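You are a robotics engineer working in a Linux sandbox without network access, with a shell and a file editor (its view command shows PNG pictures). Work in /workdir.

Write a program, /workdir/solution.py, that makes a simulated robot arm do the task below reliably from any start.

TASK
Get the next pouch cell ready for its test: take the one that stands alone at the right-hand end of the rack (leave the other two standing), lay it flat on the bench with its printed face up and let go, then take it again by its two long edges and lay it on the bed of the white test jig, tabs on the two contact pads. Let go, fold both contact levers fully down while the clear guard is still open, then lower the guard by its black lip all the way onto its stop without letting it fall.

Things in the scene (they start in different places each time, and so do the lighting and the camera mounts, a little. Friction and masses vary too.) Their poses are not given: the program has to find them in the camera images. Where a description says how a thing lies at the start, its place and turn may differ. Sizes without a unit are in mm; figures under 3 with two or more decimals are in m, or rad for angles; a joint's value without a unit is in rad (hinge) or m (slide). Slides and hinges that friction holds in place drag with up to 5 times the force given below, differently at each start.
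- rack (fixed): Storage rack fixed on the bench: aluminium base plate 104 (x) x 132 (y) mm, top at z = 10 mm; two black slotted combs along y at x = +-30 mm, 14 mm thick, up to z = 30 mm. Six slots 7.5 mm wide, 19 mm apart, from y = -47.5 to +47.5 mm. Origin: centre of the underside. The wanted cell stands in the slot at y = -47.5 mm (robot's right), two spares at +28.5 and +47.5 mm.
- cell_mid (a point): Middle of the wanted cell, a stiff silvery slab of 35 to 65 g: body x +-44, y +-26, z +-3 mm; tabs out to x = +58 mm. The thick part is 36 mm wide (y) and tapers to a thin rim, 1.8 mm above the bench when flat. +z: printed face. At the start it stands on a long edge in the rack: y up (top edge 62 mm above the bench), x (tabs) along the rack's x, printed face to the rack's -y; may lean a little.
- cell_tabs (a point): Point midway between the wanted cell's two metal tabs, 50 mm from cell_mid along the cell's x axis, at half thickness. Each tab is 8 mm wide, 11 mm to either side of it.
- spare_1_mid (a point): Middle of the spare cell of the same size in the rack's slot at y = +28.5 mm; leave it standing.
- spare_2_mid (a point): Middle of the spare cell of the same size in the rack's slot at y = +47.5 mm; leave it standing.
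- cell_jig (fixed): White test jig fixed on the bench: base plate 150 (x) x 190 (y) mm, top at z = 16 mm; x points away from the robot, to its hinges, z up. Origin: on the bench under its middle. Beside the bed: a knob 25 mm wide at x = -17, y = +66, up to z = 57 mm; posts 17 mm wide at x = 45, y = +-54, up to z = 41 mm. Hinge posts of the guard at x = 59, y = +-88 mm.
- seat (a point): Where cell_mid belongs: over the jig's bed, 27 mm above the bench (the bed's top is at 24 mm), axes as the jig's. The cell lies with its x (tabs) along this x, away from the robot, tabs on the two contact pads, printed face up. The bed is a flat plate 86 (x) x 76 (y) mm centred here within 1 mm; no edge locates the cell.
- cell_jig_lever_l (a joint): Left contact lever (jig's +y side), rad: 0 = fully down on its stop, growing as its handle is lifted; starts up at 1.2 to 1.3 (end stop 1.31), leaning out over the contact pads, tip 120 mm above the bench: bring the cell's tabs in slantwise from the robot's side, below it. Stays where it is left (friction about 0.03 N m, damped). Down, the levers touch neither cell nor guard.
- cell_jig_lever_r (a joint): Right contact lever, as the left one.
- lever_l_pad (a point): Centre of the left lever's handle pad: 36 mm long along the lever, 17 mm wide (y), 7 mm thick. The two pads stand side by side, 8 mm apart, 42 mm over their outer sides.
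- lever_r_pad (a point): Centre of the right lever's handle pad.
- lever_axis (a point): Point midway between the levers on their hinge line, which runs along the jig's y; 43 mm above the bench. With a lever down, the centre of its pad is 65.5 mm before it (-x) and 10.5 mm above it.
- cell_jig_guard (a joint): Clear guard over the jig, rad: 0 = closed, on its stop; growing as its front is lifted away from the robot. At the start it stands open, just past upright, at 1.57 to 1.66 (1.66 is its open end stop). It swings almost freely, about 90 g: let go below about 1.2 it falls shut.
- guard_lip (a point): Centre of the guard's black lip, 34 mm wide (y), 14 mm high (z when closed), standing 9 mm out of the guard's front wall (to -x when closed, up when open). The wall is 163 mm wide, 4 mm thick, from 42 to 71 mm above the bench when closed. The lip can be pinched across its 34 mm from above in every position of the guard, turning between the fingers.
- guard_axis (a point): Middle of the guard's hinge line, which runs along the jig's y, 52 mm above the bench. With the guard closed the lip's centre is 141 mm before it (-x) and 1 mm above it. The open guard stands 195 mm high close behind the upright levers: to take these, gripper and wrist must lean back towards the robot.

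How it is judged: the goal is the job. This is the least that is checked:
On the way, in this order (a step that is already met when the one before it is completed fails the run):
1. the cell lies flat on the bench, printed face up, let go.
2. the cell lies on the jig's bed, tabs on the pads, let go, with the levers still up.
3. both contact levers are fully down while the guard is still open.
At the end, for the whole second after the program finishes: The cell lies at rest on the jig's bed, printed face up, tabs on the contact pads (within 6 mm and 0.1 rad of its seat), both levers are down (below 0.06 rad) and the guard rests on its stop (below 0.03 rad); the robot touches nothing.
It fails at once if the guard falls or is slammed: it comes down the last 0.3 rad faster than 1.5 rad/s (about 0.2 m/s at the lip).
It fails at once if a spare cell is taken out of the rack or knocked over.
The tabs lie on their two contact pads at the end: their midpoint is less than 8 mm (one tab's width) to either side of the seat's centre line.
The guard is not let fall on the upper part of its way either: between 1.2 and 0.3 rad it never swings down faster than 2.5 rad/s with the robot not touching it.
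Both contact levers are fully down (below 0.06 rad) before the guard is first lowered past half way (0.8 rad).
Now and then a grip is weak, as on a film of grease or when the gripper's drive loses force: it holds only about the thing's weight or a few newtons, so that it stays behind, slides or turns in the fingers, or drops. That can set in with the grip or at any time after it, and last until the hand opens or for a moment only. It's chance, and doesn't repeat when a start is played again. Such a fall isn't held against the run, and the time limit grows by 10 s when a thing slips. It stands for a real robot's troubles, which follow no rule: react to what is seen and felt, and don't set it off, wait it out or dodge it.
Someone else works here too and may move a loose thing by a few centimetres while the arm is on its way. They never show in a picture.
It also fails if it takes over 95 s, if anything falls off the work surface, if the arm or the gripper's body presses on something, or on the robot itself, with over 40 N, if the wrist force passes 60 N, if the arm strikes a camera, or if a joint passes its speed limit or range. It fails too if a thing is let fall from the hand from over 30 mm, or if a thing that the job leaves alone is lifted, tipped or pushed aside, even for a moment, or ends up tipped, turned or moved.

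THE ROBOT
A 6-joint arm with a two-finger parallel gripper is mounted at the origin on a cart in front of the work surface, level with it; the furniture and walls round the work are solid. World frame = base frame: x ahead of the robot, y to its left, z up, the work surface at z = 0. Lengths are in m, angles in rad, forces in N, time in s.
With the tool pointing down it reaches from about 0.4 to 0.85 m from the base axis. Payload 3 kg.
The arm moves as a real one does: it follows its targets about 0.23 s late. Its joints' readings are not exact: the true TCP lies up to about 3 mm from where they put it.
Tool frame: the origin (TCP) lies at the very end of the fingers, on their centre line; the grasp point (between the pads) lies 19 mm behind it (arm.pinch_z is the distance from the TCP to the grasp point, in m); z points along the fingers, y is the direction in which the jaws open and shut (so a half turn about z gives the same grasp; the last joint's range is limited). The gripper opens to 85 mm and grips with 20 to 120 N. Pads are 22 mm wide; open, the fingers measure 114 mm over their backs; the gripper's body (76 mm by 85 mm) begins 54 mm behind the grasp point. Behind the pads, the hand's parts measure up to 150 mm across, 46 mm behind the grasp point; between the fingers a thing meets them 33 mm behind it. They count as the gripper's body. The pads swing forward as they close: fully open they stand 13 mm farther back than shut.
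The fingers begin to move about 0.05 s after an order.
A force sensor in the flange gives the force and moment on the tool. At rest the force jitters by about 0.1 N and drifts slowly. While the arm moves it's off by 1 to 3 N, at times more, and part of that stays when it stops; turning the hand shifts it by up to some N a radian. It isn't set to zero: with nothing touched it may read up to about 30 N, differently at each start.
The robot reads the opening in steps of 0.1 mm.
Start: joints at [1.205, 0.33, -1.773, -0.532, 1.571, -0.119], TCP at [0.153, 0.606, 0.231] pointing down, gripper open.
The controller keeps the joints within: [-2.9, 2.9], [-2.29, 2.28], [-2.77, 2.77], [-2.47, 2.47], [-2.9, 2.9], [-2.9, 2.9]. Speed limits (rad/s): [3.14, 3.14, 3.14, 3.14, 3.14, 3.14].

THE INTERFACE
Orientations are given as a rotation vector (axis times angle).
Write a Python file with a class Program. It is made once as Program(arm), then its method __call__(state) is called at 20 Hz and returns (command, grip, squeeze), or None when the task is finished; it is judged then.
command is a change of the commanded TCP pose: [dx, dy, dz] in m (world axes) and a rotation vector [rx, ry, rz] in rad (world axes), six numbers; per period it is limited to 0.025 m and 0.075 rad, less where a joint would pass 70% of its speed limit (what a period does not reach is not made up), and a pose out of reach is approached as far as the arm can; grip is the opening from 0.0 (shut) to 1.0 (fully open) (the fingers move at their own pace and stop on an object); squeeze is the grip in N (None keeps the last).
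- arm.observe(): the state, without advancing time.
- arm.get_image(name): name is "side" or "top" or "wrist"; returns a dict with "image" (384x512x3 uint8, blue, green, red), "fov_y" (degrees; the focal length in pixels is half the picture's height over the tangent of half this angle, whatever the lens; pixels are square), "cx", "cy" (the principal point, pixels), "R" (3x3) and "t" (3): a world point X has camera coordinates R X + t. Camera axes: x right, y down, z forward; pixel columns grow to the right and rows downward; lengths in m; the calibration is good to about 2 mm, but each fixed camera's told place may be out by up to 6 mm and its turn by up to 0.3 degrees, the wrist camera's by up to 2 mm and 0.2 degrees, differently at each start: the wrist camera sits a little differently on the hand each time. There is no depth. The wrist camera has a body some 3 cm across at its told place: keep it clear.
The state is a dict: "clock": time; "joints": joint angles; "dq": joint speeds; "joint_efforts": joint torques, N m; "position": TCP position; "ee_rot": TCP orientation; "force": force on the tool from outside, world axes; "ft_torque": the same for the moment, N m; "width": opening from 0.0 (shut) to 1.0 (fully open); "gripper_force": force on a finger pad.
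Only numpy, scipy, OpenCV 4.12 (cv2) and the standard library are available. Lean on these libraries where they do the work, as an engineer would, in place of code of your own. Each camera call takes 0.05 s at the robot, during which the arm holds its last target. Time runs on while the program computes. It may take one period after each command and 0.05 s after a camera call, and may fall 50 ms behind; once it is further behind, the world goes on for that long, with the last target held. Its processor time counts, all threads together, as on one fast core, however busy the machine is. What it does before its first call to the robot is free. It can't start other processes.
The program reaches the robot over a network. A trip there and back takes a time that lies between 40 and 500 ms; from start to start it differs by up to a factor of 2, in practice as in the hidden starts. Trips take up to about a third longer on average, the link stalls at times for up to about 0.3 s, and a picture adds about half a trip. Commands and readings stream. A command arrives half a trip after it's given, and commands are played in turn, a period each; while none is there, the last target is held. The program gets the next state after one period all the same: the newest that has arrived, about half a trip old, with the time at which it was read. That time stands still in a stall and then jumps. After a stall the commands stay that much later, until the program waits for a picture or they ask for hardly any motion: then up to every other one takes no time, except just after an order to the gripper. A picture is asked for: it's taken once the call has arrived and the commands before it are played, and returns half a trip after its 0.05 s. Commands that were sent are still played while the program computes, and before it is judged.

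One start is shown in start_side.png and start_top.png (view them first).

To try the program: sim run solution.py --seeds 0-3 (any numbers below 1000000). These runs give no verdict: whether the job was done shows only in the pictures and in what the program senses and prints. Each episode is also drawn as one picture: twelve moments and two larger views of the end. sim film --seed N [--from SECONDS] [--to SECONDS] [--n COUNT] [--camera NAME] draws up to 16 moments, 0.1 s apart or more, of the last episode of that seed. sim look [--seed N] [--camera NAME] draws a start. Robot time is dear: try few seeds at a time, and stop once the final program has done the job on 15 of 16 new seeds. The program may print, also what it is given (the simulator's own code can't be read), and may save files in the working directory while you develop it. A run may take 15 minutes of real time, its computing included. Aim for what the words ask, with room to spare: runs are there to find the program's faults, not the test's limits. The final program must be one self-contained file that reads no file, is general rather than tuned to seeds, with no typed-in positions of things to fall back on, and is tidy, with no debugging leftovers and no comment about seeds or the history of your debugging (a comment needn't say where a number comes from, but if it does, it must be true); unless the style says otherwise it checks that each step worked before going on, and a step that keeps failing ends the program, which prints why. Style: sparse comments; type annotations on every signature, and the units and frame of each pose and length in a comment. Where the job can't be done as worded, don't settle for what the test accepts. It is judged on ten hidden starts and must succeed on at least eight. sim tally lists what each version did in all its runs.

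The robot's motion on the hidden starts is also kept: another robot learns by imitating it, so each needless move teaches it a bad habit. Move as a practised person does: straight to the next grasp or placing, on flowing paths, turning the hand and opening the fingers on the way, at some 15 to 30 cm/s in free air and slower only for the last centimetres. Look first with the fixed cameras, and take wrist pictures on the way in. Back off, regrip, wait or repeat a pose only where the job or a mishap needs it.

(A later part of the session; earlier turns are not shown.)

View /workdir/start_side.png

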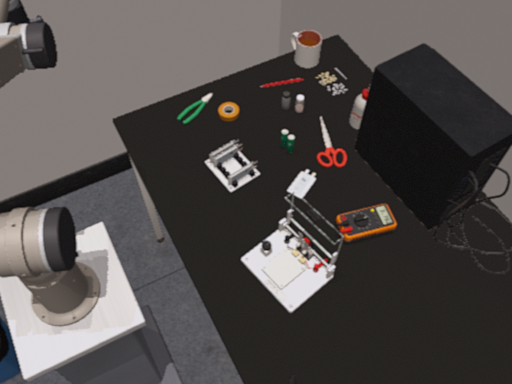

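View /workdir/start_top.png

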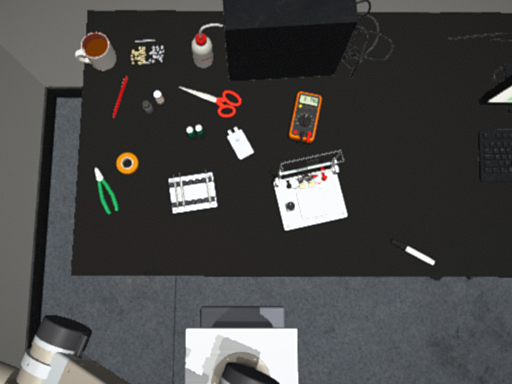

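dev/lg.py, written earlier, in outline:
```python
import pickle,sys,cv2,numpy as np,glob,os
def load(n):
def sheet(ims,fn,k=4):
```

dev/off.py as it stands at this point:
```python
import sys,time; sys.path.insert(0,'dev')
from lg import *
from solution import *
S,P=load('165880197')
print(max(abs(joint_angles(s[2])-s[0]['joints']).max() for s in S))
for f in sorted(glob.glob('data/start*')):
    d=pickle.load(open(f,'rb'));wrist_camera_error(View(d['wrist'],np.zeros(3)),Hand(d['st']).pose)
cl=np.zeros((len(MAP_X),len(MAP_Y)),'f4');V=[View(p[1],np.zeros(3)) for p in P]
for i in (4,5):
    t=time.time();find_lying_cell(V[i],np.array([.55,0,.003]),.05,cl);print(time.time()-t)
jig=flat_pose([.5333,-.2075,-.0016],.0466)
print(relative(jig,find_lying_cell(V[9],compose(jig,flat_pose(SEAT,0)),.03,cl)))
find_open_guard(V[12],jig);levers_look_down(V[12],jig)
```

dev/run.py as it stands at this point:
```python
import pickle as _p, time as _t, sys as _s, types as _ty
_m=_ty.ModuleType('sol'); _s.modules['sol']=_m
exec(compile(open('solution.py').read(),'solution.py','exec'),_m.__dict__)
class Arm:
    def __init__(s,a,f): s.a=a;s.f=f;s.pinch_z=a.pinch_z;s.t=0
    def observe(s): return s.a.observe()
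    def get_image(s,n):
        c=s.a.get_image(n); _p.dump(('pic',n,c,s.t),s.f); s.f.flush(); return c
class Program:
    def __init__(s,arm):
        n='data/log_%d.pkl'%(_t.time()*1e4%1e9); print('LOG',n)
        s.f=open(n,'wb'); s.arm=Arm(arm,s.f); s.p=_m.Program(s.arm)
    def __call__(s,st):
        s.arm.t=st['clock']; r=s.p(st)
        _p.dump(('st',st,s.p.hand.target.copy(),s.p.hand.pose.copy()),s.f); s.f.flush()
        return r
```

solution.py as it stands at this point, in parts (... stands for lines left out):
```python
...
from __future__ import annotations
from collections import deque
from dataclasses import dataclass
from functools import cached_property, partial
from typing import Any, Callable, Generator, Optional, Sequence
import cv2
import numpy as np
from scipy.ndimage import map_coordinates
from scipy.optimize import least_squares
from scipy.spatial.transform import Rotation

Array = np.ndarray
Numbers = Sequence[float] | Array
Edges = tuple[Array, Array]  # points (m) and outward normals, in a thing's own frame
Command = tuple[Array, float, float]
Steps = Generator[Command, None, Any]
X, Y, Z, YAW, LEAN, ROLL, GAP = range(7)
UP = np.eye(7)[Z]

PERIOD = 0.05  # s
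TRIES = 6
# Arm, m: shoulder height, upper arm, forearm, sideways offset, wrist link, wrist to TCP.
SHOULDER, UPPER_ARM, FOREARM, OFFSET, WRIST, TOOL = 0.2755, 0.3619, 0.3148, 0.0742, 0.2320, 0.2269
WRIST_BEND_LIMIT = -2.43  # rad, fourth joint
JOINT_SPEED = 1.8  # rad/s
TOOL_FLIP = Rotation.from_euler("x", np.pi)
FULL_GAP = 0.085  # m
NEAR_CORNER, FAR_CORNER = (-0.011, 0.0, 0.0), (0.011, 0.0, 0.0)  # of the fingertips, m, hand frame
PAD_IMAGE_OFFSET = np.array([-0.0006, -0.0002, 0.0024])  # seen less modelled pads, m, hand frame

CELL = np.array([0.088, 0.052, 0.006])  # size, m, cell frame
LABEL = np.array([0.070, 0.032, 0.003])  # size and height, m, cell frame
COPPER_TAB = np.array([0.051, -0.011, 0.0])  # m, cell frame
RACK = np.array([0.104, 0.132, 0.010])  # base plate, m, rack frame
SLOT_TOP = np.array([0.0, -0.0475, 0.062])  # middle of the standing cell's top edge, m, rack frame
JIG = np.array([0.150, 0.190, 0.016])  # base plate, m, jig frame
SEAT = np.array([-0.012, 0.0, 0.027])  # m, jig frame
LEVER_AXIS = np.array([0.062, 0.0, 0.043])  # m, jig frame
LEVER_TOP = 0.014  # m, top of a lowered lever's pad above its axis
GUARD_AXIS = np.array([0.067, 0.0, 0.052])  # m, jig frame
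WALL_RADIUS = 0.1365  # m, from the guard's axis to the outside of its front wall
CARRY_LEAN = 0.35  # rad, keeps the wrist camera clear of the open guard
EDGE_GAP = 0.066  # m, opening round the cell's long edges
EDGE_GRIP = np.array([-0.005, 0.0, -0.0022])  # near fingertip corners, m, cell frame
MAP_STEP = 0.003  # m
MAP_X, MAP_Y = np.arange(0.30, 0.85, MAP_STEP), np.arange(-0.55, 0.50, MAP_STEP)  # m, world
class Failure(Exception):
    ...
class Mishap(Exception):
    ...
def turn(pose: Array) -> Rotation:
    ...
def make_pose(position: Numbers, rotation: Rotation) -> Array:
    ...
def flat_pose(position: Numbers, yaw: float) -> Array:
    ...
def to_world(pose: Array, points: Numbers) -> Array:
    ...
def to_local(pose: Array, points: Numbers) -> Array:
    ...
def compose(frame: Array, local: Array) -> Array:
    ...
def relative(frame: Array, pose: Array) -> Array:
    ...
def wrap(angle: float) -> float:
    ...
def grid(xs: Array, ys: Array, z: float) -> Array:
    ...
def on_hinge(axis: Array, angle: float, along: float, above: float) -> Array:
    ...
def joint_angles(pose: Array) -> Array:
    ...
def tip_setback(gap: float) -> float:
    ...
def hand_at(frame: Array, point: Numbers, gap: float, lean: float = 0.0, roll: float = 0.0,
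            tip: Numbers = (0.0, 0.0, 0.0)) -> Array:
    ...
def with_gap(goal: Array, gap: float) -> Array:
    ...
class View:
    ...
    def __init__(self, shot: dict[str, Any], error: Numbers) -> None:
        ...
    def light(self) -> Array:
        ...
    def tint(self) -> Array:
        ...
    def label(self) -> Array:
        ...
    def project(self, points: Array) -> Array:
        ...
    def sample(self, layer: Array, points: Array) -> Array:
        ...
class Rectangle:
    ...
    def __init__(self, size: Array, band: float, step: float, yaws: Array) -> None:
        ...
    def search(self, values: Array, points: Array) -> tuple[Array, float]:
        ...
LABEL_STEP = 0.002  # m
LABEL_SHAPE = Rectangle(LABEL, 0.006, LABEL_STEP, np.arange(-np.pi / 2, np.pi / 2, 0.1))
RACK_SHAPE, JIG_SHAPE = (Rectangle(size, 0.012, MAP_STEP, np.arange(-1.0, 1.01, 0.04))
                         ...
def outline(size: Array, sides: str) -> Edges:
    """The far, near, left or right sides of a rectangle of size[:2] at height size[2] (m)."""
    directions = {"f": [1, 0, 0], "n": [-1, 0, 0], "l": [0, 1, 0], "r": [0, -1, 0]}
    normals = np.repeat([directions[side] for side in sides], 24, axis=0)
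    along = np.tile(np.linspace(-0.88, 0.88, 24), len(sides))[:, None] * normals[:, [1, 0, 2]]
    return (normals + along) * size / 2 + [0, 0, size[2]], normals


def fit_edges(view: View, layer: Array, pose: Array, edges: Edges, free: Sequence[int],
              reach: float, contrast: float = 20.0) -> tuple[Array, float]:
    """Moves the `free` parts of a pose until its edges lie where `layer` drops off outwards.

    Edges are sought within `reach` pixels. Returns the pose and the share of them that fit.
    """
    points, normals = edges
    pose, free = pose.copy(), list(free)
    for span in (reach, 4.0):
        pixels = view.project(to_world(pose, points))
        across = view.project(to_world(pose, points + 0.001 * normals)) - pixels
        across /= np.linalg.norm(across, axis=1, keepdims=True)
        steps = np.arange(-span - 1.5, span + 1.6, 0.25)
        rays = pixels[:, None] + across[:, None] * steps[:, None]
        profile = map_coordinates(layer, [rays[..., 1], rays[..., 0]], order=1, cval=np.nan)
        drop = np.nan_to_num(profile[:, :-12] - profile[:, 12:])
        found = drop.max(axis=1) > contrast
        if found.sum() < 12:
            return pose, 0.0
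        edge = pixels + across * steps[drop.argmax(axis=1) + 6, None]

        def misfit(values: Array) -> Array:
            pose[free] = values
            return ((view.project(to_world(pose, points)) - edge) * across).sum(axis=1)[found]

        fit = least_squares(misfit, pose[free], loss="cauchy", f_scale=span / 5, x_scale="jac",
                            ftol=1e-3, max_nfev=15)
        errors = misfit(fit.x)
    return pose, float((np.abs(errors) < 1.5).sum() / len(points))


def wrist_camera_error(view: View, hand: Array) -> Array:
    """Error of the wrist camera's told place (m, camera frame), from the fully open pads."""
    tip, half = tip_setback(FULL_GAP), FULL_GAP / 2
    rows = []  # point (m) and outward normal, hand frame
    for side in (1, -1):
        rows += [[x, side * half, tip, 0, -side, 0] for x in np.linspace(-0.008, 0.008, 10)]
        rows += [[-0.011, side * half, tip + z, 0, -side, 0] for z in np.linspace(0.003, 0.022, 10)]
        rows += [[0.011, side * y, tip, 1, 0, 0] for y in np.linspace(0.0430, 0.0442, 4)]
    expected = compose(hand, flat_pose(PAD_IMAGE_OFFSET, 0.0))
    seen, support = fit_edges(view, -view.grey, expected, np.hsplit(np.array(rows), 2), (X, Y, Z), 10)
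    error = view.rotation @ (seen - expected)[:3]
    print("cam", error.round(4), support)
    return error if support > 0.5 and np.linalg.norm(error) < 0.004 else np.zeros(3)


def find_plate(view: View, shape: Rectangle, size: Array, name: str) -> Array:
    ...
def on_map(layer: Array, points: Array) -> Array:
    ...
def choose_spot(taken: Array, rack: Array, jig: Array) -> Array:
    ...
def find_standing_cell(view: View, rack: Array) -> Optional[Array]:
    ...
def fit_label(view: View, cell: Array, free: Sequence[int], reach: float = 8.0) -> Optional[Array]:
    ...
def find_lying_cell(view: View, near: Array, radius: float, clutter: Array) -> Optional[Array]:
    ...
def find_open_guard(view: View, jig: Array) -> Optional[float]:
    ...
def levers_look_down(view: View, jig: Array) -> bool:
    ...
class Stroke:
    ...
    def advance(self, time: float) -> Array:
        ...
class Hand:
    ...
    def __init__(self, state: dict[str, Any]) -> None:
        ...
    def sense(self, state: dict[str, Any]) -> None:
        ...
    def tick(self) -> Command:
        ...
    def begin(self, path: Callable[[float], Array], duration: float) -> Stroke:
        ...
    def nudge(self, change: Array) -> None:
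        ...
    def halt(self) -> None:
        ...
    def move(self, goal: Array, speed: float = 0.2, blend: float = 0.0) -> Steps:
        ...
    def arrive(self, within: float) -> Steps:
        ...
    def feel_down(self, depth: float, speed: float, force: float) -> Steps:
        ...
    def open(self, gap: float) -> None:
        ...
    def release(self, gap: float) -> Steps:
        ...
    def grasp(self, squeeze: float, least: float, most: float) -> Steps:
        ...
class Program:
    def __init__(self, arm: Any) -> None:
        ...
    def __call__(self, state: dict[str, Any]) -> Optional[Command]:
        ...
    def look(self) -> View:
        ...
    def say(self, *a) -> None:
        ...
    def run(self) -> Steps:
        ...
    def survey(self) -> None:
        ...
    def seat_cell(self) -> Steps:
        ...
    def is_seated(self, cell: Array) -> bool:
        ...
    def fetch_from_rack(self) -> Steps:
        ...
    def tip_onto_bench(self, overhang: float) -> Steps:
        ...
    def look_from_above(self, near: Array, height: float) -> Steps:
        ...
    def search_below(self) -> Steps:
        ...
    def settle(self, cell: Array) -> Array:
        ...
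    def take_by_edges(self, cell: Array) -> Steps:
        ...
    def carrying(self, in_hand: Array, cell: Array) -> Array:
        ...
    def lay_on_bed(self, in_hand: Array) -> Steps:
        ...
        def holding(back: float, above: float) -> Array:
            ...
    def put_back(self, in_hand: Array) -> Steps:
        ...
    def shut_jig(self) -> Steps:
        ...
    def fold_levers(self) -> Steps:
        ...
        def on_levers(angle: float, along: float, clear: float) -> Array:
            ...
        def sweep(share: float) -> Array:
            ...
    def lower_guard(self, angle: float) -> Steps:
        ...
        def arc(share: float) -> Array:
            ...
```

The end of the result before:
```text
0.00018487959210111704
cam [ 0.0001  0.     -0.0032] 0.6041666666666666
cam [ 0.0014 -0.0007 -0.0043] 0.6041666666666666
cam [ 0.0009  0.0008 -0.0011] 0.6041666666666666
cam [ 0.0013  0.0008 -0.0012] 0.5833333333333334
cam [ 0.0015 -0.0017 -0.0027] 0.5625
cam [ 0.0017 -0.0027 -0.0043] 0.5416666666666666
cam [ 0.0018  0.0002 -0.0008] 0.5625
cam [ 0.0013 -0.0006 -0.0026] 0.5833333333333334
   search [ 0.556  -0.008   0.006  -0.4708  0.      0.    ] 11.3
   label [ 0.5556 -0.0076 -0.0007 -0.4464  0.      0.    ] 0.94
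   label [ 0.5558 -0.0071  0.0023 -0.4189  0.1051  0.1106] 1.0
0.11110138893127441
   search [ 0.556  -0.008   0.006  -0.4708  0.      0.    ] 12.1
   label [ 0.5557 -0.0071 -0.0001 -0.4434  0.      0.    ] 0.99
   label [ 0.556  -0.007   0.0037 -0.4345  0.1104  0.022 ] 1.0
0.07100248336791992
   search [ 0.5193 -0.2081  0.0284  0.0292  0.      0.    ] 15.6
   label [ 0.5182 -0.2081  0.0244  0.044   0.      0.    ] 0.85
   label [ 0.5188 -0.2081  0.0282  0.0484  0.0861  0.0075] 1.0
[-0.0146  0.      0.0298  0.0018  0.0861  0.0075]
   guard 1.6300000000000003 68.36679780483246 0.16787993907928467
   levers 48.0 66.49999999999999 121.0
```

```bash
cd /workdir; cat > dev/off2.py <<'E'
import sys,time; sys.path.insert(0,'dev')
from lg import *
from solution import *
import solution
S,P=load('165880197');V=[View(p[1],[-.0005,.0003,0]) for p in P]
for i in (4,5):
    v=V[i];c,s=fit_edges(v,v.grey,flat_pose([.557,-.007,.0016],-.442),outline(np.array([.088,.052,.001]),'fnlr'),(X,Y,YAW),8);print(c,s)
    for name,layer,size,ct in (('cell',v.grey,np.array([.088,.052,.001]),20),('label',v.label,LABEL,4)):
      o=[]
      for side in 'fnlr':
        pts,N=outline(size,side);t=np.arange(-.003,.003,.00005)
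        W=to_world(c,pts[:,None]+N[:,None]*t[:,None]);px=v.project(W);pr=map_coordinates(layer,[px[...,1],px[...,0]],order=1).mean(0)
        d=-np.diff(pr);d=np.clip(d-d.max()*.3,0,None);o.append((d@t[:-1])/d.sum()+.000025)
      print(name,np.array(o)*1000)
o=[]
for f in sorted(glob.glob('data/start*')):
    d=pickle.load(open(f,'rb'));v=View(d['wrist'],np.zeros(3));h=Hand(d['st']).pose;tip=tip_setback(.085);r=[]
    for s in (1,-1):
        for pts,n in (([[x,s*.0425,tip] for x in np.linspace(-.008,.006,10)],[0,-s,0]),([[-.011,s*.0425,tip+z] for z in np.linspace(.005,.02,10)],[0,-s,0]),([[.011,s*y,tip] for y in np.linspace(.0425,.0437,5)],[1,0,0])):
            pts=np.array(pts);px=v.project(to_world(h,pts));a=v.project(to_world(h,pts+.001*np.array(n)))-px;a/=np.linalg.norm(a,axis=1)[:,None]
            t=np.arange(-14,14,.25);R=px[:,None]+a[:,None]*t[:,None];pr=map_coordinates(v.grey,[R[...,1],R[...,0]],order=1);dd=pr[:,12:]-pr[:,:-12];e=t[dd.argmax(1)+6];r+=[np.median(e),e.std()]
    print(np.round(r,1))
E
python3 dev/off2.py
```

```text
[ 0.5563 -0.0075  0.0016 -0.4406  0.      0.    ] 0.9375
cell [0.0932 0.0187 0.1588 0.1403]
label [-0.3885 -0.4823 -0.0255  0.6904]
[ 0.5564 -0.0077  0.0016 -0.4413  0.      0.    ] 0.9375
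cell [-0.0876 -0.048   0.0774  0.0387]
label [-0.3189 -0.2406  0.1549  0.3974]
[-1.5  0.3 -0.6  0.3 -6.8  2.9 -1.9  0.3 -1.9  0.2 -6.2  5.1]
[ 2.   0.3  2.2  0.3 -5.5  0.  -6.1  0.3 -6.9  0.4  3.8  0.8]
[ 3.4  0.3  4.5  0.3 -7.5  0.1 -5.9  0.3 -5.2  0.3  3.8  4.9]
[ 3.5  0.3  5.4  0.3 -7.5  0.1 -7.5  0.4 -6.9  0.4  4.8  0.7]
[ 3.8  0.4  2.1  0.4 -1.5  0.  -4.1  0.5 -7.1  0.5  4.   3.6]
[ 4.4  0.6  1.8  0.3  0.5  0.2 -5.9  0.5 -9.5  0.4  4.8  0.6]
[ 3.   0.3  4.   0.3 -6.5  0.  -8.1  0.3 -8.4  0.4  4.8  4. ]
[ 0.5  0.3  0.8  0.2 -5.5  0.3 -4.5  0.4 -5.   0.3  2.8  8. ]
```

```bash
cd /workdir; python3 - <<'E'
s=open('solution.py').read()
s=s.replace("""        rows += [[0.011, side * y, tip, 1, 0, 0] for y in np.linspace(0.0430, 0.0442, 4)]
""","").replace("np.linspace(-0.008, 0.008, 10)]","np.linspace(-0.008, 0.006, 16)]").replace("np.linspace(0.003, 0.022, 10)]","np.linspace(0.005, 0.02, 16)]")
s=s.replace("[0.070, 0.032, 0.003]","[0.0693, 0.0326, 0.003]")
open('solution.py','w').write(s)
E
cat > dev/off3.py <<'E'
import sys,time; sys.path.insert(0,'dev')
from lg import *
from solution import *
for f in sorted(glob.glob('data/start*')):
    d=pickle.load(open(f,'rb'));v=View(d['wrist'],np.zeros(3));h=Hand(d['st']).pose;e=wrist_camera_error(v,h);print('   hand',turn(h).inv().apply(v.rotation.T@e))
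for n in ('explore','spin'):
    log,pics=pickle.load(open('data/%s.pkl'%n,'rb'));wrist_camera_error(View(pics[2][1],np.zeros(3)),Hand(pics[2][2]).pose)
E
python3 dev/off3.py; python3 dev/off.py | tail -13
```

```text
cam [-0.0013  0.7975 -0.0012] 0.0
   hand [0. 0. 0.]
cam [ 0.0013  0.0524 -0.0025] 0.0
   hand [0. 0. 0.]
cam [ 0.0102 -6.0334  0.0009] 0.6875
   hand [0. 0. 0.]
cam [ 0.0012  0.0002 -0.0013] 0.484375
   hand [0. 0. 0.]
cam [-0.0098  7.0235 -0.0029] 0.0
   hand [0. 0. 0.]
cam [ 0.0016  0.0725 -0.0043] 0.0
   hand [0. 0. 0.]
cam [ 0.0018 -0.0026 -0.0005] 0.5
   hand [0. 0. 0.]
cam [ 0.0148 -9.6142  0.0017] 0.234375
   hand [0. 0. 0.]
cam [-0.0013  0.7975 -0.0012] 0.0
cam [-0.0013  0.7975 -0.0012] 0.0
   label [ 0.5559 -0.0073  0.0009 -0.4385  0.      0.    ] 1.0
   label [ 0.5559 -0.0073  0.0008 -0.4369  0.0024  0.0292] 1.0
0.09149694442749023
   search [ 0.556  -0.008   0.006  -0.4708  0.      0.    ] 12.7
   label [ 0.556  -0.0071  0.0011 -0.4426  0.      0.    ] 1.0
   label [ 0.556  -0.0071  0.001  -0.4428 -0.0047 -0.002 ] 1.0
0.05839896202087402
   search [ 0.5193 -0.2081  0.0284  0.0292  0.      0.    ] 15.6
   label [ 0.5186 -0.2083  0.0257  0.0467  0.      0.    ] 1.0
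   label [ 0.5186 -0.2083  0.0259  0.0465  0.0051 -0.0017] 1.0
[-0.0147 -0.0001  0.0275 -0.0001  0.0051 -0.0017]
   guard 1.6300000000000003 68.36679780483246 0.16787993907928467
   levers 48.0 66.49999999999999 121.0
```

```bash
cd /workdir; python3 - <<'E'
s=open('solution.py').read()
a=s.index("        def misfit(values");b=s.index("    return pose, float((np.abs(errors)")
s=s[:a]+'''        def misfit(change: Array) -> Array:
            moved = to_world(pose + change @ scales, points)
            return ((view.project(moved) - edge) * across).sum(axis=1)[found]

        fit = least_squares(misfit, np.zeros(len(free)), loss="cauchy", f_scale=span / 5,
                            ftol=1e-3, max_nfev=15)
        pose, errors = pose + fit.x @ scales, fit.fun
'''+s[b:]
s=s.replace("    pose, free = pose.copy(), list(free)\n","    scales = np.diag([0.003, 0.003, 0.003, 0.03, 0.03, 0.03])[list(free)]  # m and rad\n")
open('solution.py','w').write(s)
E
python3 dev/off3.py; python3 dev/off.py | tail -13
```

```text
cam [-0.0003 -0.0056 -0.0022] 0.125
   hand [0. 0. 0.]
cam [ 0.0132 -8.4312  0.0001] 0.59375
   hand [0. 0. 0.]
cam [ 0.0007 -0.0865 -0.0016] 0.453125
   hand [0. 0. 0.]
cam [ 0.0019 -0.0907  0.0004] 0.46875
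   hand [0. 0. 0.]
cam [ 0.0013 -0.0015 -0.0016] 0.28125
   hand [0. 0. 0.]
cam [ 0.0018 -0.0278 -0.0043] 0.0
   hand [0. 0. 0.]
cam [ 0.0019  0.021  -0.0024] 0.0
   hand [0. 0. 0.]
cam [ 0.0007 -0.0297 -0.0039] 0.09375
   hand [0. 0. 0.]
cam [-0.0003 -0.0056 -0.0022] 0.125
cam [-0.0003 -0.0056 -0.0022] 0.125
   label [ 0.5559 -0.0073  0.0009 -0.4385  0.      0.    ] 1.0
   label [ 0.5559 -0.0073  0.0008 -0.4369  0.0024  0.0291] 1.0
0.060286760330200195
   search [ 0.556  -0.008   0.006  -0.4708  0.      0.    ] 12.7
   label [ 0.556  -0.0071  0.0011 -0.4426  0.      0.    ] 1.0
   label [ 0.556  -0.0071  0.001  -0.4428 -0.0047 -0.002 ] 1.0
0.05904269218444824
   search [ 0.5193 -0.2081  0.0284  0.0292  0.      0.    ] 15.6
   label [ 0.5186 -0.2083  0.0257  0.0467  0.      0.    ] 1.0
   label [ 0.5186 -0.2083  0.0259  0.0465  0.0051 -0.0017] 1.0
[-0.0147 -0.0001  0.0275 -0.0001  0.0051 -0.0017]
   guard 1.6300000000000003 68.36679780483246 0.16787993907928467
   levers 48.0 66.49999999999999 121.0
```

```bash
cd /workdir; python3 - <<'E'
s=open('solution.py').read()
s=s.replace("# points (m) and outward normals, in a thing's own frame","# points (m) and directions, anticlockwise as seen, in a thing's frame")
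s=s.replace("""    along = np.tile(np.linspace(-0.88, 0.88, 24), len(sides))[:, None] * normals[:, [1, 0, 2]]
    return (normals + along) * size / 2 + [0, 0, size[2]], normals""","""    tangents = np.cross([0, 0, 1], normals)
    along = np.tile(np.linspace(-0.88, 0.88, 24), len(sides))[:, None] * tangents
    return (normals + along) * size / 2 + [0, 0, size[2]], tangents""")
s=s.replace("points, normals = edges","points, tangents = edges").replace("""        across = view.project(to_world(pose, points + 0.001 * normals)) - pixels
        across /= np.linalg.norm(across, axis=1, keepdims=True)
""","""        along = view.project(to_world(pose, points + 0.001 * tangents)) - pixels
        across = along[:, ::-1] * [-1, 1] / np.linalg.norm(along, axis=1, keepdims=True)
""").replace("tip, 0, -side, 0]","tip, side, 0, 0]").replace("tip + z, 0, -side, 0]","tip + z, 0, 0, -side]").replace("# point (m) and outward normal, hand frame","# point (m) and direction, hand frame")
open('solution.py','w').write(s)
E
python3 dev/off3.py; python3 dev/off.py | tail -13
```

```text
cam [-0.     -0.0016 -0.0001] 1.0
   hand [ 0.0015  0.     -0.0004]
cam [ 0.0014 -0.0023 -0.0008] 1.0
   hand [ 0.0025 -0.0014 -0.    ]
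cam [ 0.0015 -0.001   0.0006] 1.0
   hand [ 0.0008 -0.0015 -0.0009]
cam [ 0.0019 -0.0012 -0.0002] 1.0
   hand [ 0.0012 -0.0019 -0.0002]
cam [ 0.0014 -0.0031  0.0013] 1.0
   hand [ 0.0026 -0.0014 -0.0022]
cam [ 0.0017 -0.004   0.0004] 1.0
   hand [0. 0. 0.]
cam [ 0.0019 -0.002  -0.0013] 1.0
   hand [ 0.0023 -0.0019  0.0006]
cam [ 0.0008 -0.0022 -0.0005] 1.0
   hand [ 0.0023 -0.0008 -0.0002]
cam [-0.     -0.0016 -0.0001] 1.0
cam [-0.     -0.0016 -0.0001] 1.0
   label [ 0.5559 -0.0073  0.0009 -0.4377  0.      0.    ] 1.0
   label [ 0.5559 -0.0074  0.0007 -0.4371 -0.0013  0.0329] 1.0
0.057019948959350586
   search [ 0.556  -0.008   0.006  -0.4708  0.      0.    ] 12.7
   label [ 0.556  -0.0071  0.0011 -0.4425  0.      0.    ] 1.0
   label [ 0.556  -0.0071  0.001  -0.4424 -0.0035 -0.0015] 1.0
0.04283404350280762
   search [ 0.5193 -0.2081  0.0284  0.0292  0.      0.    ] 15.6
   label [ 0.5186 -0.2083  0.0257  0.0468  0.      0.    ] 1.0
   label [ 0.5186 -0.2083  0.0259  0.0468  0.0058 -0.0011] 1.0
[-0.0147 -0.0001  0.0275  0.0002  0.0058 -0.0011]
   guard 1.6300000000000003 68.36679780483246 0.16787993907928467
   levers 48.0 66.49999999999999 121.0
```

```bash
cd /workdir; sed -i 's/np.array(\[-0.0006, -0.0002, 0.0024\])/np.array([0.0012, -0.0004, 0.0019])/' solution.py; sim run dev/run.py --seeds 2-5
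```

```text
seed 2: ran (64.59 s, 0.15 s of it while the program computed)
  peaks (forces smoothed over 0.04 s; joint_speed as a share of its limit): {'wrist_N': 41.24, 'joint_speed': 0.55}
  printed:
    LOG data/log_171806172.pkl
    cam [0.0013 0.0009 0.0007] 1.0
    0.0 coarse [ 0.468  0.245  0.    -0.48 ] [ 0.471 -0.307  0.     0.04 ] [ 0.5   -0.047  0.    -0.2  ]
    2.9 rack [ 0.4655  0.239   0.     -0.4746] 0.8333 [-0.001  -0.0485  0.062 ] [ 0.084  -0.03    0.2682] -0.0008
       gap 4.45 0.0049 30.1
    7.34 foot None 0.024
       search [ 0.498  -0.049   0.006  -0.1708  0.      0.    ] 11.6
       label [ 4.971e-01 -4.890e-02 -3.000e-04 -2.045e-01  0.000e+00  0.000e+00] 0.92
       label [ 0.4972 -0.0488  0.0005 -0.2014  0.0192  0.0049] 0.92
       search [ 0.4972 -0.0488  0.006  -0.1708  0.      0.    ] 12.3
       label [ 4.973e-01 -4.870e-02 -2.000e-04 -2.031e-01  0.000e+00  0.000e+00] 0.94
       label [ 0.4973 -0.0486  0.0006 -0.1999  0.0257  0.0022] 0.94
    9.77 cell [ 0.4973 -0.0486  0.0006 -0.1999  0.0257  0.0022]
    11.68 level -0.0052 -0.0027
       gap 12.24 0.0597 19.0
    12.2417 cell: the fingers closed to 60 mm
       search [ 0.4993 -0.0497  0.018  -0.1708  0.      0.    ] 8.8
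       label [ 0.4972 -0.0485  0.0006 -0.2082  0.      0.    ] 1.0
       label [ 0.4978 -0.0487  0.0069 -0.2034  0.1349  0.063 ] 1.0
       search [ 0.4978 -0.0487  0.0099 -0.1708  0.      0.    ] 11.5
       label [ 0.4973 -0.0487 -0.0006 -0.2038  0.      0.    ] 0.93
       label [ 0.4973 -0.0486  0.0007 -0.201   0.0466 -0.0177] 0.93
    14.93 cell [ 0.4973 -0.0486  0.0007 -0.201   0.0466 -0.0177]
    16.48 level -0.0054 -0.0001
       gap 17.43 0.0475 24.9
    19.29 jig [ 0.4669 -0.3122 -0.0012  0.0141] 0.7083
       label [ 0.4166 -0.2968  0.0976  0.0487  0.1894  0.1777] 0.7
    19.29 slip [0.0019 0.     0.0066 0.0197 0.1938 0.1845]
    the cell has shifted in the fingers
       search [ 0.5    -0.047   0.0032 -0.1708  0.      0.    ] 12.3
       label [ 0.5003 -0.0472  0.0007 -0.208   0.      0.    ] 0.92
       label [ 0.5004 -0.0472  0.0016 -0.2064  0.0277 -0.0108] 0.92
    23.96 seated [ 0.0492  0.2645 -0.0225] [-0.2205  0.0277 -0.0108]
    the cell is not on its seat yet
       search [ 0.5004 -0.0472  0.0032 -0.1708  0.      0.    ] 12.6
       label [ 0.5005 -0.0472  0.     -0.2056  0.      0.    ] 0.93
       label [ 0.5006 -0.0472  0.0016 -0.2018  0.0437  0.0073] 0.94
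    24.66 cell [ 0.5006 -0.0472  0.0016 -0.2018  0.0437  0.0073]
    26.26 level -0.0053 0.0001
       gap 27.26 0.0468 24.9
    29.16 jig [ 0.4672 -0.3122 -0.0012  0.0129] 0.6944
       label [ 0.416  -0.2944  0.0962  0.0332  0.1889  0.1086] 0.66
    29.16 slip [1.700e-03 1.000e-04 5.500e-03 2.020e-02 1.941e-01 1.154e-01]
    the cell has shifted in the fingers
       search [ 0.5    -0.047   0.0032 -0.1708  0.      0.    ] 12.1
       label [ 4.999e-01 -4.730e-02 -2.000e-04 -2.065e-01  0.000e+00  0.000e+00] 0.92
       label [ 0.5001 -0.0472  0.0021 -0.2001  0.0629  0.0017] 0.93
    33.91 seated [ 0.0484  0.2645 -0.0221] [-0.2129  0.0629  0.0017]
    the cell is not on its seat yet
       search [ 0.5001 -0.0472  0.0032 -0.1708  0.      0.    ] 12.8
       label [ 5.001e-01 -4.730e-02 -3.000e-04 -2.074e-01  0.000e+00  0.000e+00] 0.93
       label [ 0.5003 -0.0473  0.0016 -0.2022  0.0531  0.0291] 0.94
    34.6 cell [ 0.5003 -0.0473  0.0016 -0.2022  0.0531  0.0291]
    36.13 level -0.0052 0.0001
       gap 37.03 0.0462 25.2
    39.03 jig [ 0.4671 -0.3121 -0.0012  0.0135] 0.7222
       label [ 0.4123 -0.3023  0.0969  0.025   0.1895  0.1005] 0.66
    39.03 slip [1.800e-03 1.000e-04 5.600e-03 2.030e-02 1.958e-01 1.057e-01]
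    the cell has shifted in the fingers
       search [ 0.5    -0.047   0.0033 -0.1708  0.      0.    ] 12.2
       label [ 5.001e-01 -4.730e-02  3.000e-04 -2.011e-01  0.000e+00  0.000e+00] 0.92
       label [ 0.5002 -0.0473  0.0023 -0.198   0.0529 -0.0048] 0.92
    43.76 seated [ 0.0487  0.2644 -0.022 ] [-0.2115  0.0529 -0.0048]
    the cell is not on its seat yet
       search [ 0.5002 -0.0473  0.0033 -0.1708  0.      0.    ] 12.7
       label [ 0.5003 -0.0473 -0.0006 -0.2031  0.      0.    ] 0.92
       label [ 0.5005 -0.0472  0.0016 -0.199   0.0608  0.004 ] 0.93
    44.56 cell [ 0.5005 -0.0472  0.0016 -0.199   0.0608  0.004 ]
    46.1 level -0.0053 -0.0001
       gap 46.95 0.0472 25.3
    48.8 jig [ 0.4667 -0.3122 -0.0013  0.0146] 0.7361
       label [ 0.4138 -0.2974  0.097   0.0234  0.1844  0.1628] 0.68
    48.8 slip [0.0015 0.     0.0064 0.0188 0.1914 0.1685]
    the cell has shifted in the fingers
       search [ 0.5    -0.047   0.0032 -0.1708  0.      0.    ] 12.3
       label [ 5.000e-01 -4.720e-02  3.000e-04 -2.092e-01  0.000e+00  0.000e+00] 0.92
       label [ 0.5001 -0.0472  0.0014 -0.2048  0.035   0.0148] 0.92
    53.47 seated [ 0.0493  0.2646 -0.0228] [-0.2194  0.035   0.0148]
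    the cell is not on its seat yet
       search [ 0.5001 -0.0472  0.0032 -0.1708  0.      0.    ] 12.7
       label [ 5.002e-01 -4.710e-02 -1.000e-04 -2.050e-01  0.000e+00  0.000e+00] 0.92
       label [ 0.5003 -0.0471  0.0008 -0.2045  0.0233 -0.0066] 0.93
    54.16 cell [ 0.5003 -0.0471  0.0008 -0.2045  0.0233 -0.0066]
    55.61 level -0.0052 0.0001
       gap 56.51 0.0463 24.8
    58.4 jig [ 0.4667 -0.3122 -0.0012  0.0131] 0.75
       label [ 0.4147 -0.2965  0.0969  0.0266  0.1839  0.1382] 0.66
    58.4 slip [1.800e-03 1.000e-04 6.100e-03 2.020e-02 1.908e-01 1.454e-01]
    the cell has shifted in the fingers
       search [ 0.5    -0.047   0.0033 -0.1708  0.      0.    ] 12.2
       label [ 5.001e-01 -4.720e-02  3.000e-04 -2.005e-01  0.000e+00  0.000e+00] 0.92
       label [ 0.5002 -0.0472  0.0013 -0.1975  0.0301  0.0132] 0.92
    63.08 seated [ 0.049   0.2646 -0.023 ] [-0.2105  0.0301  0.0132]
    the cell is not on its seat yet
    stopped: the cell was not seated in 6 tries
seed 3: ran (22.05 s, 0.16 s of it while the program computed)
  peaks (forces smoothed over 0.04 s; joint_speed as a share of its limit): {'wrist_N': 1.69, 'joint_speed': 0.54}
  printed:
    LOG data/log_171807356.pkl
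    cam [ 0.0012 -0.0005 -0.0007] 1.0
    0.0 coarse [ 0.45   0.248  0.    -0.2  ] [ 0.564 -0.277  0.     0.08 ] [ 0.51  -0.027  0.    -0.1  ]
    2.81 rack [ 0.4513  0.2516  0.     -0.2024] 0.8611 [-0.007  -0.0483  0.062 ] [ 0.0861 -0.0383  0.2667] 0.001
       gap 4.39 0.0049 30.3
    7.14 foot None 0.024
       search [ 0.444  -0.095   0.006   1.4292  0.      0.    ] 7.8
       label [ 0.4477 -0.0897  0.0014  1.3236  0.      0.    ] 0.05
    8.8417 cell: the cell is not in sight, printed face up
    10.53 rack [ 0.4513  0.2516  0.     -0.2018] 0.8472 None [ 0.1021 -0.064   0.2593] 0.0025
       search [ 0.4552  0.2933  0.018  -0.1708  0.      0.    ] 8.4
       label [ 0.4526  0.2967  0.0088 -0.1989  0.      0.    ] 0.54
    11.6917 cell: the cell is not in sight, printed face up
    12.74 rack [ 0.451   0.2517  0.     -0.2032] 0.8333 None [ 0.0783 -0.058   0.2893] 0.006
       search [ 0.4535  0.2931  0.018  -0.1708  0.      0.    ] 7.5
       label [ 0.4536  0.3013 -0.0055 -0.2013  0.      0.    ] 0.46
    13.8333 cell: the cell is not in sight, printed face up
    14.9 rack [ 0.4511  0.2517  0.     -0.204 ] 0.8333 None [ 0.073  -0.0511  0.289 ] 0.0026
       search [ 0.4545  0.2923  0.018  -0.1708  0.      0.    ] 6.8
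       label [ 0.4544  0.3037 -0.0159 -0.1976  0.      0.    ] 0.49
    16.0417 cell: the cell is not in sight, printed face up
    17.06 rack [ 0.451   0.2518  0.     -0.2031] 0.8472 None [ 0.0699 -0.0476  0.2889] 0.0009
       search [ 0.4552  0.2911  0.018  -0.1708  0.      0.    ] 6.2
       label [ 0.4555  0.3043 -0.0223 -0.1958  0.      0.    ] 0.5
    18.075 cell: the cell is not in sight, printed face up
    19.08 rack [ 0.451   0.2517  0.     -0.2021] 0.8333 None [ 0.0679 -0.0449  0.2887] 0.0
       search [0.3388 0.0753 0.018  1.2292 0.     0.    ] 6.6
       label [ 0.3154  0.0536 -0.0366  1.241   0.      0.    ] 0.15
    20.1 cell: the cell is not in sight, printed face up
    stopped: the cell was not seated in 6 tries
seed 4: stopped at 17.13 s: the force at the wrist passed 60 N (17.13 s, 0.13 s of it while the program computed)
  peaks (forces smoothed over 0.04 s; joint_speed as a share of its limit): {'wrist_N': 65.99, 'joint_speed': 0.55}
  printed:
    LOG data/log_171806785.pkl
    cam [ 0.0012 -0.0013  0.0014] 1.0
    0.0 coarse [ 0.453  0.227  0.    -0.08 ] [ 0.549 -0.274  0.     0.16 ] [ 0.51  -0.064  0.    -0.   ]
    2.86 rack [ 0.4602  0.2244  0.     -0.0776] 0.9167 [ 0.0005 -0.0484  0.062 ] [ 0.081  -0.0327  0.269 ] -0.0007
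       gap 4.71 0.0049 30.4
    7.61 foot None 0.024
       search [ 0.506  -0.066   0.006   0.0292  0.      0.    ] 8.8
       label [ 0.5079 -0.0648  0.0063  0.0378  0.      0.    ] 0.75
       label [ 0.5092 -0.0648  0.0155  0.0538  0.1608  0.1056] 0.78
       search [ 0.5112 -0.0648  0.0185  0.0292  0.      0.    ] 7.2
       label [ 0.5076 -0.0647  0.0056  0.0409  0.      0.    ] 0.69
       label [ 0.5085 -0.0652  0.0185  0.05    0.2567  0.0572] 0.76
    9.85 cell [ 0.5085 -0.0652  0.0185  0.05    0.2567  0.0572]
    11.83 level None 0.0
       gap 12.78 0.0367 0.0
    12.7833 cell: the fingers closed to 37 mm
    14.58 rack [ 0.4603  0.2244  0.     -0.078 ] 0.8333 None [ 0.0974 -0.0638  0.2595] 0.0013
       search [ 0.4579  0.2652  0.018  -0.0708  0.      0.    ] 7.8
       label [ 0.4603  0.2751 -0.0069 -0.0705  0.      0.    ] 0.57
       label [ 0.4601  0.2729 -0.002   0.1073 -0.3825 -0.0344] 0.68
seed 5: ran (24.77 s, 0.11 s of it while the program computed)
  peaks (forces smoothed over 0.04 s; joint_speed as a share of its limit): {'wrist_N': 5.68, 'joint_speed': 0.57}
  printed:
    LOG data/log_171806924.pkl
    cam [ 0.0015 -0.0021  0.0005] 1.0
    0.0 coarse [ 0.513  0.239  0.    -0.4  ] [ 0.477 -0.187  0.    -0.04 ] [ 0.54   0.023  0.    -0.5  ]
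    3.03 rack [ 0.5164  0.2388  0.     -0.391 ] 0.9028 [-0.007  -0.0482  0.062 ] [ 0.0791 -0.0378  0.2689] -0.0003
       gap 4.69 0.0049 30.3
    7.24 foot None 0.024
       search [ 0.54    0.021   0.006  -0.5708  0.      0.    ] 7.1
       label [ 0.5415  0.0224  0.0061 -0.5336  0.      0.    ] 0.78
       label [ 0.5431  0.0228  0.018  -0.5465  0.2275  0.0206] 0.85
       search [ 0.5431  0.0208  0.021  -0.5708  0.      0.    ] 6.9
       label [ 0.5445  0.02    0.024  -0.5524  0.      0.    ] 0.75
       label [ 0.5447  0.02    0.0242 -0.5563 -0.0329 -0.0596] 0.76
    9.85 cell [ 0.5447  0.02    0.0242 -0.5563 -0.0329 -0.0596]
    11.62 level None 0.0
       gap 12.48 0.0317 0.0
    12.4833 cell: the fingers closed to 32 mm
    13.93 rack [ 0.5165  0.239   0.     -0.392 ] 0.8194 None [ 0.1013 -0.0623  0.2583] 0.0056
       search [ 0.5242  0.2784  0.018  -0.3708  0.      0.    ] 4.4
    14.9583 cell: the cell is not in sight, printed face up
    16.0 rack [ 0.5163  0.239   0.     -0.3909] 0.8333 None [ 0.0797 -0.0495  0.2819] 0.0026
       search [0.5363 0.1987 0.018  1.1292 0.     0.    ] 5.6
       label [0.5367 0.1978 0.0267 1.1764 0.     0.    ] 0.45
    17.0833 cell: the cell is not in sight, printed face up
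    18.06 rack [ 0.5162  0.2391  0.     -0.3919] 0.8194 None [ 0.0706 -0.049   0.2899] 0.0005
       search [0.5344 0.1988 0.018  1.2292 0.     0.    ] 5.3
       label [0.5366 0.1975 0.007  1.18   0.     0.    ] 0.41
    18.9917 cell: the cell is not in sight, printed face up
    19.98 rack [ 0.5163  0.2391  0.     -0.3924] 0.8333 None [ 0.0671 -0.0454  0.29  ] -0.001
       search [0.5359 0.2008 0.018  1.1292 0.     0.    ] 4.9
    20.9 cell: the cell is not in sight, printed face up
    21.88 rack [ 0.5162  0.2392  0.     -0.3898] 0.8194 None [ 0.0651 -0.0438  0.2902] -0.0014
       search [0.5146 0.2143 0.018  1.2292 0.     0.    ] 4.7
    22.8583 cell: the cell is not in sight, printed face up
    stopped: the cell was not seated in 6 tries
seed 2 drawn, picture: /workdir/pics/film_15_2.png
seed 3 drawn, picture: /workdir/pics/film_15_3.png
seed 4 drawn, picture: /workdir/pics/film_15_4.png
seed 5 drawn, picture: /workdir/pics/film_15_5.png
4 run
```

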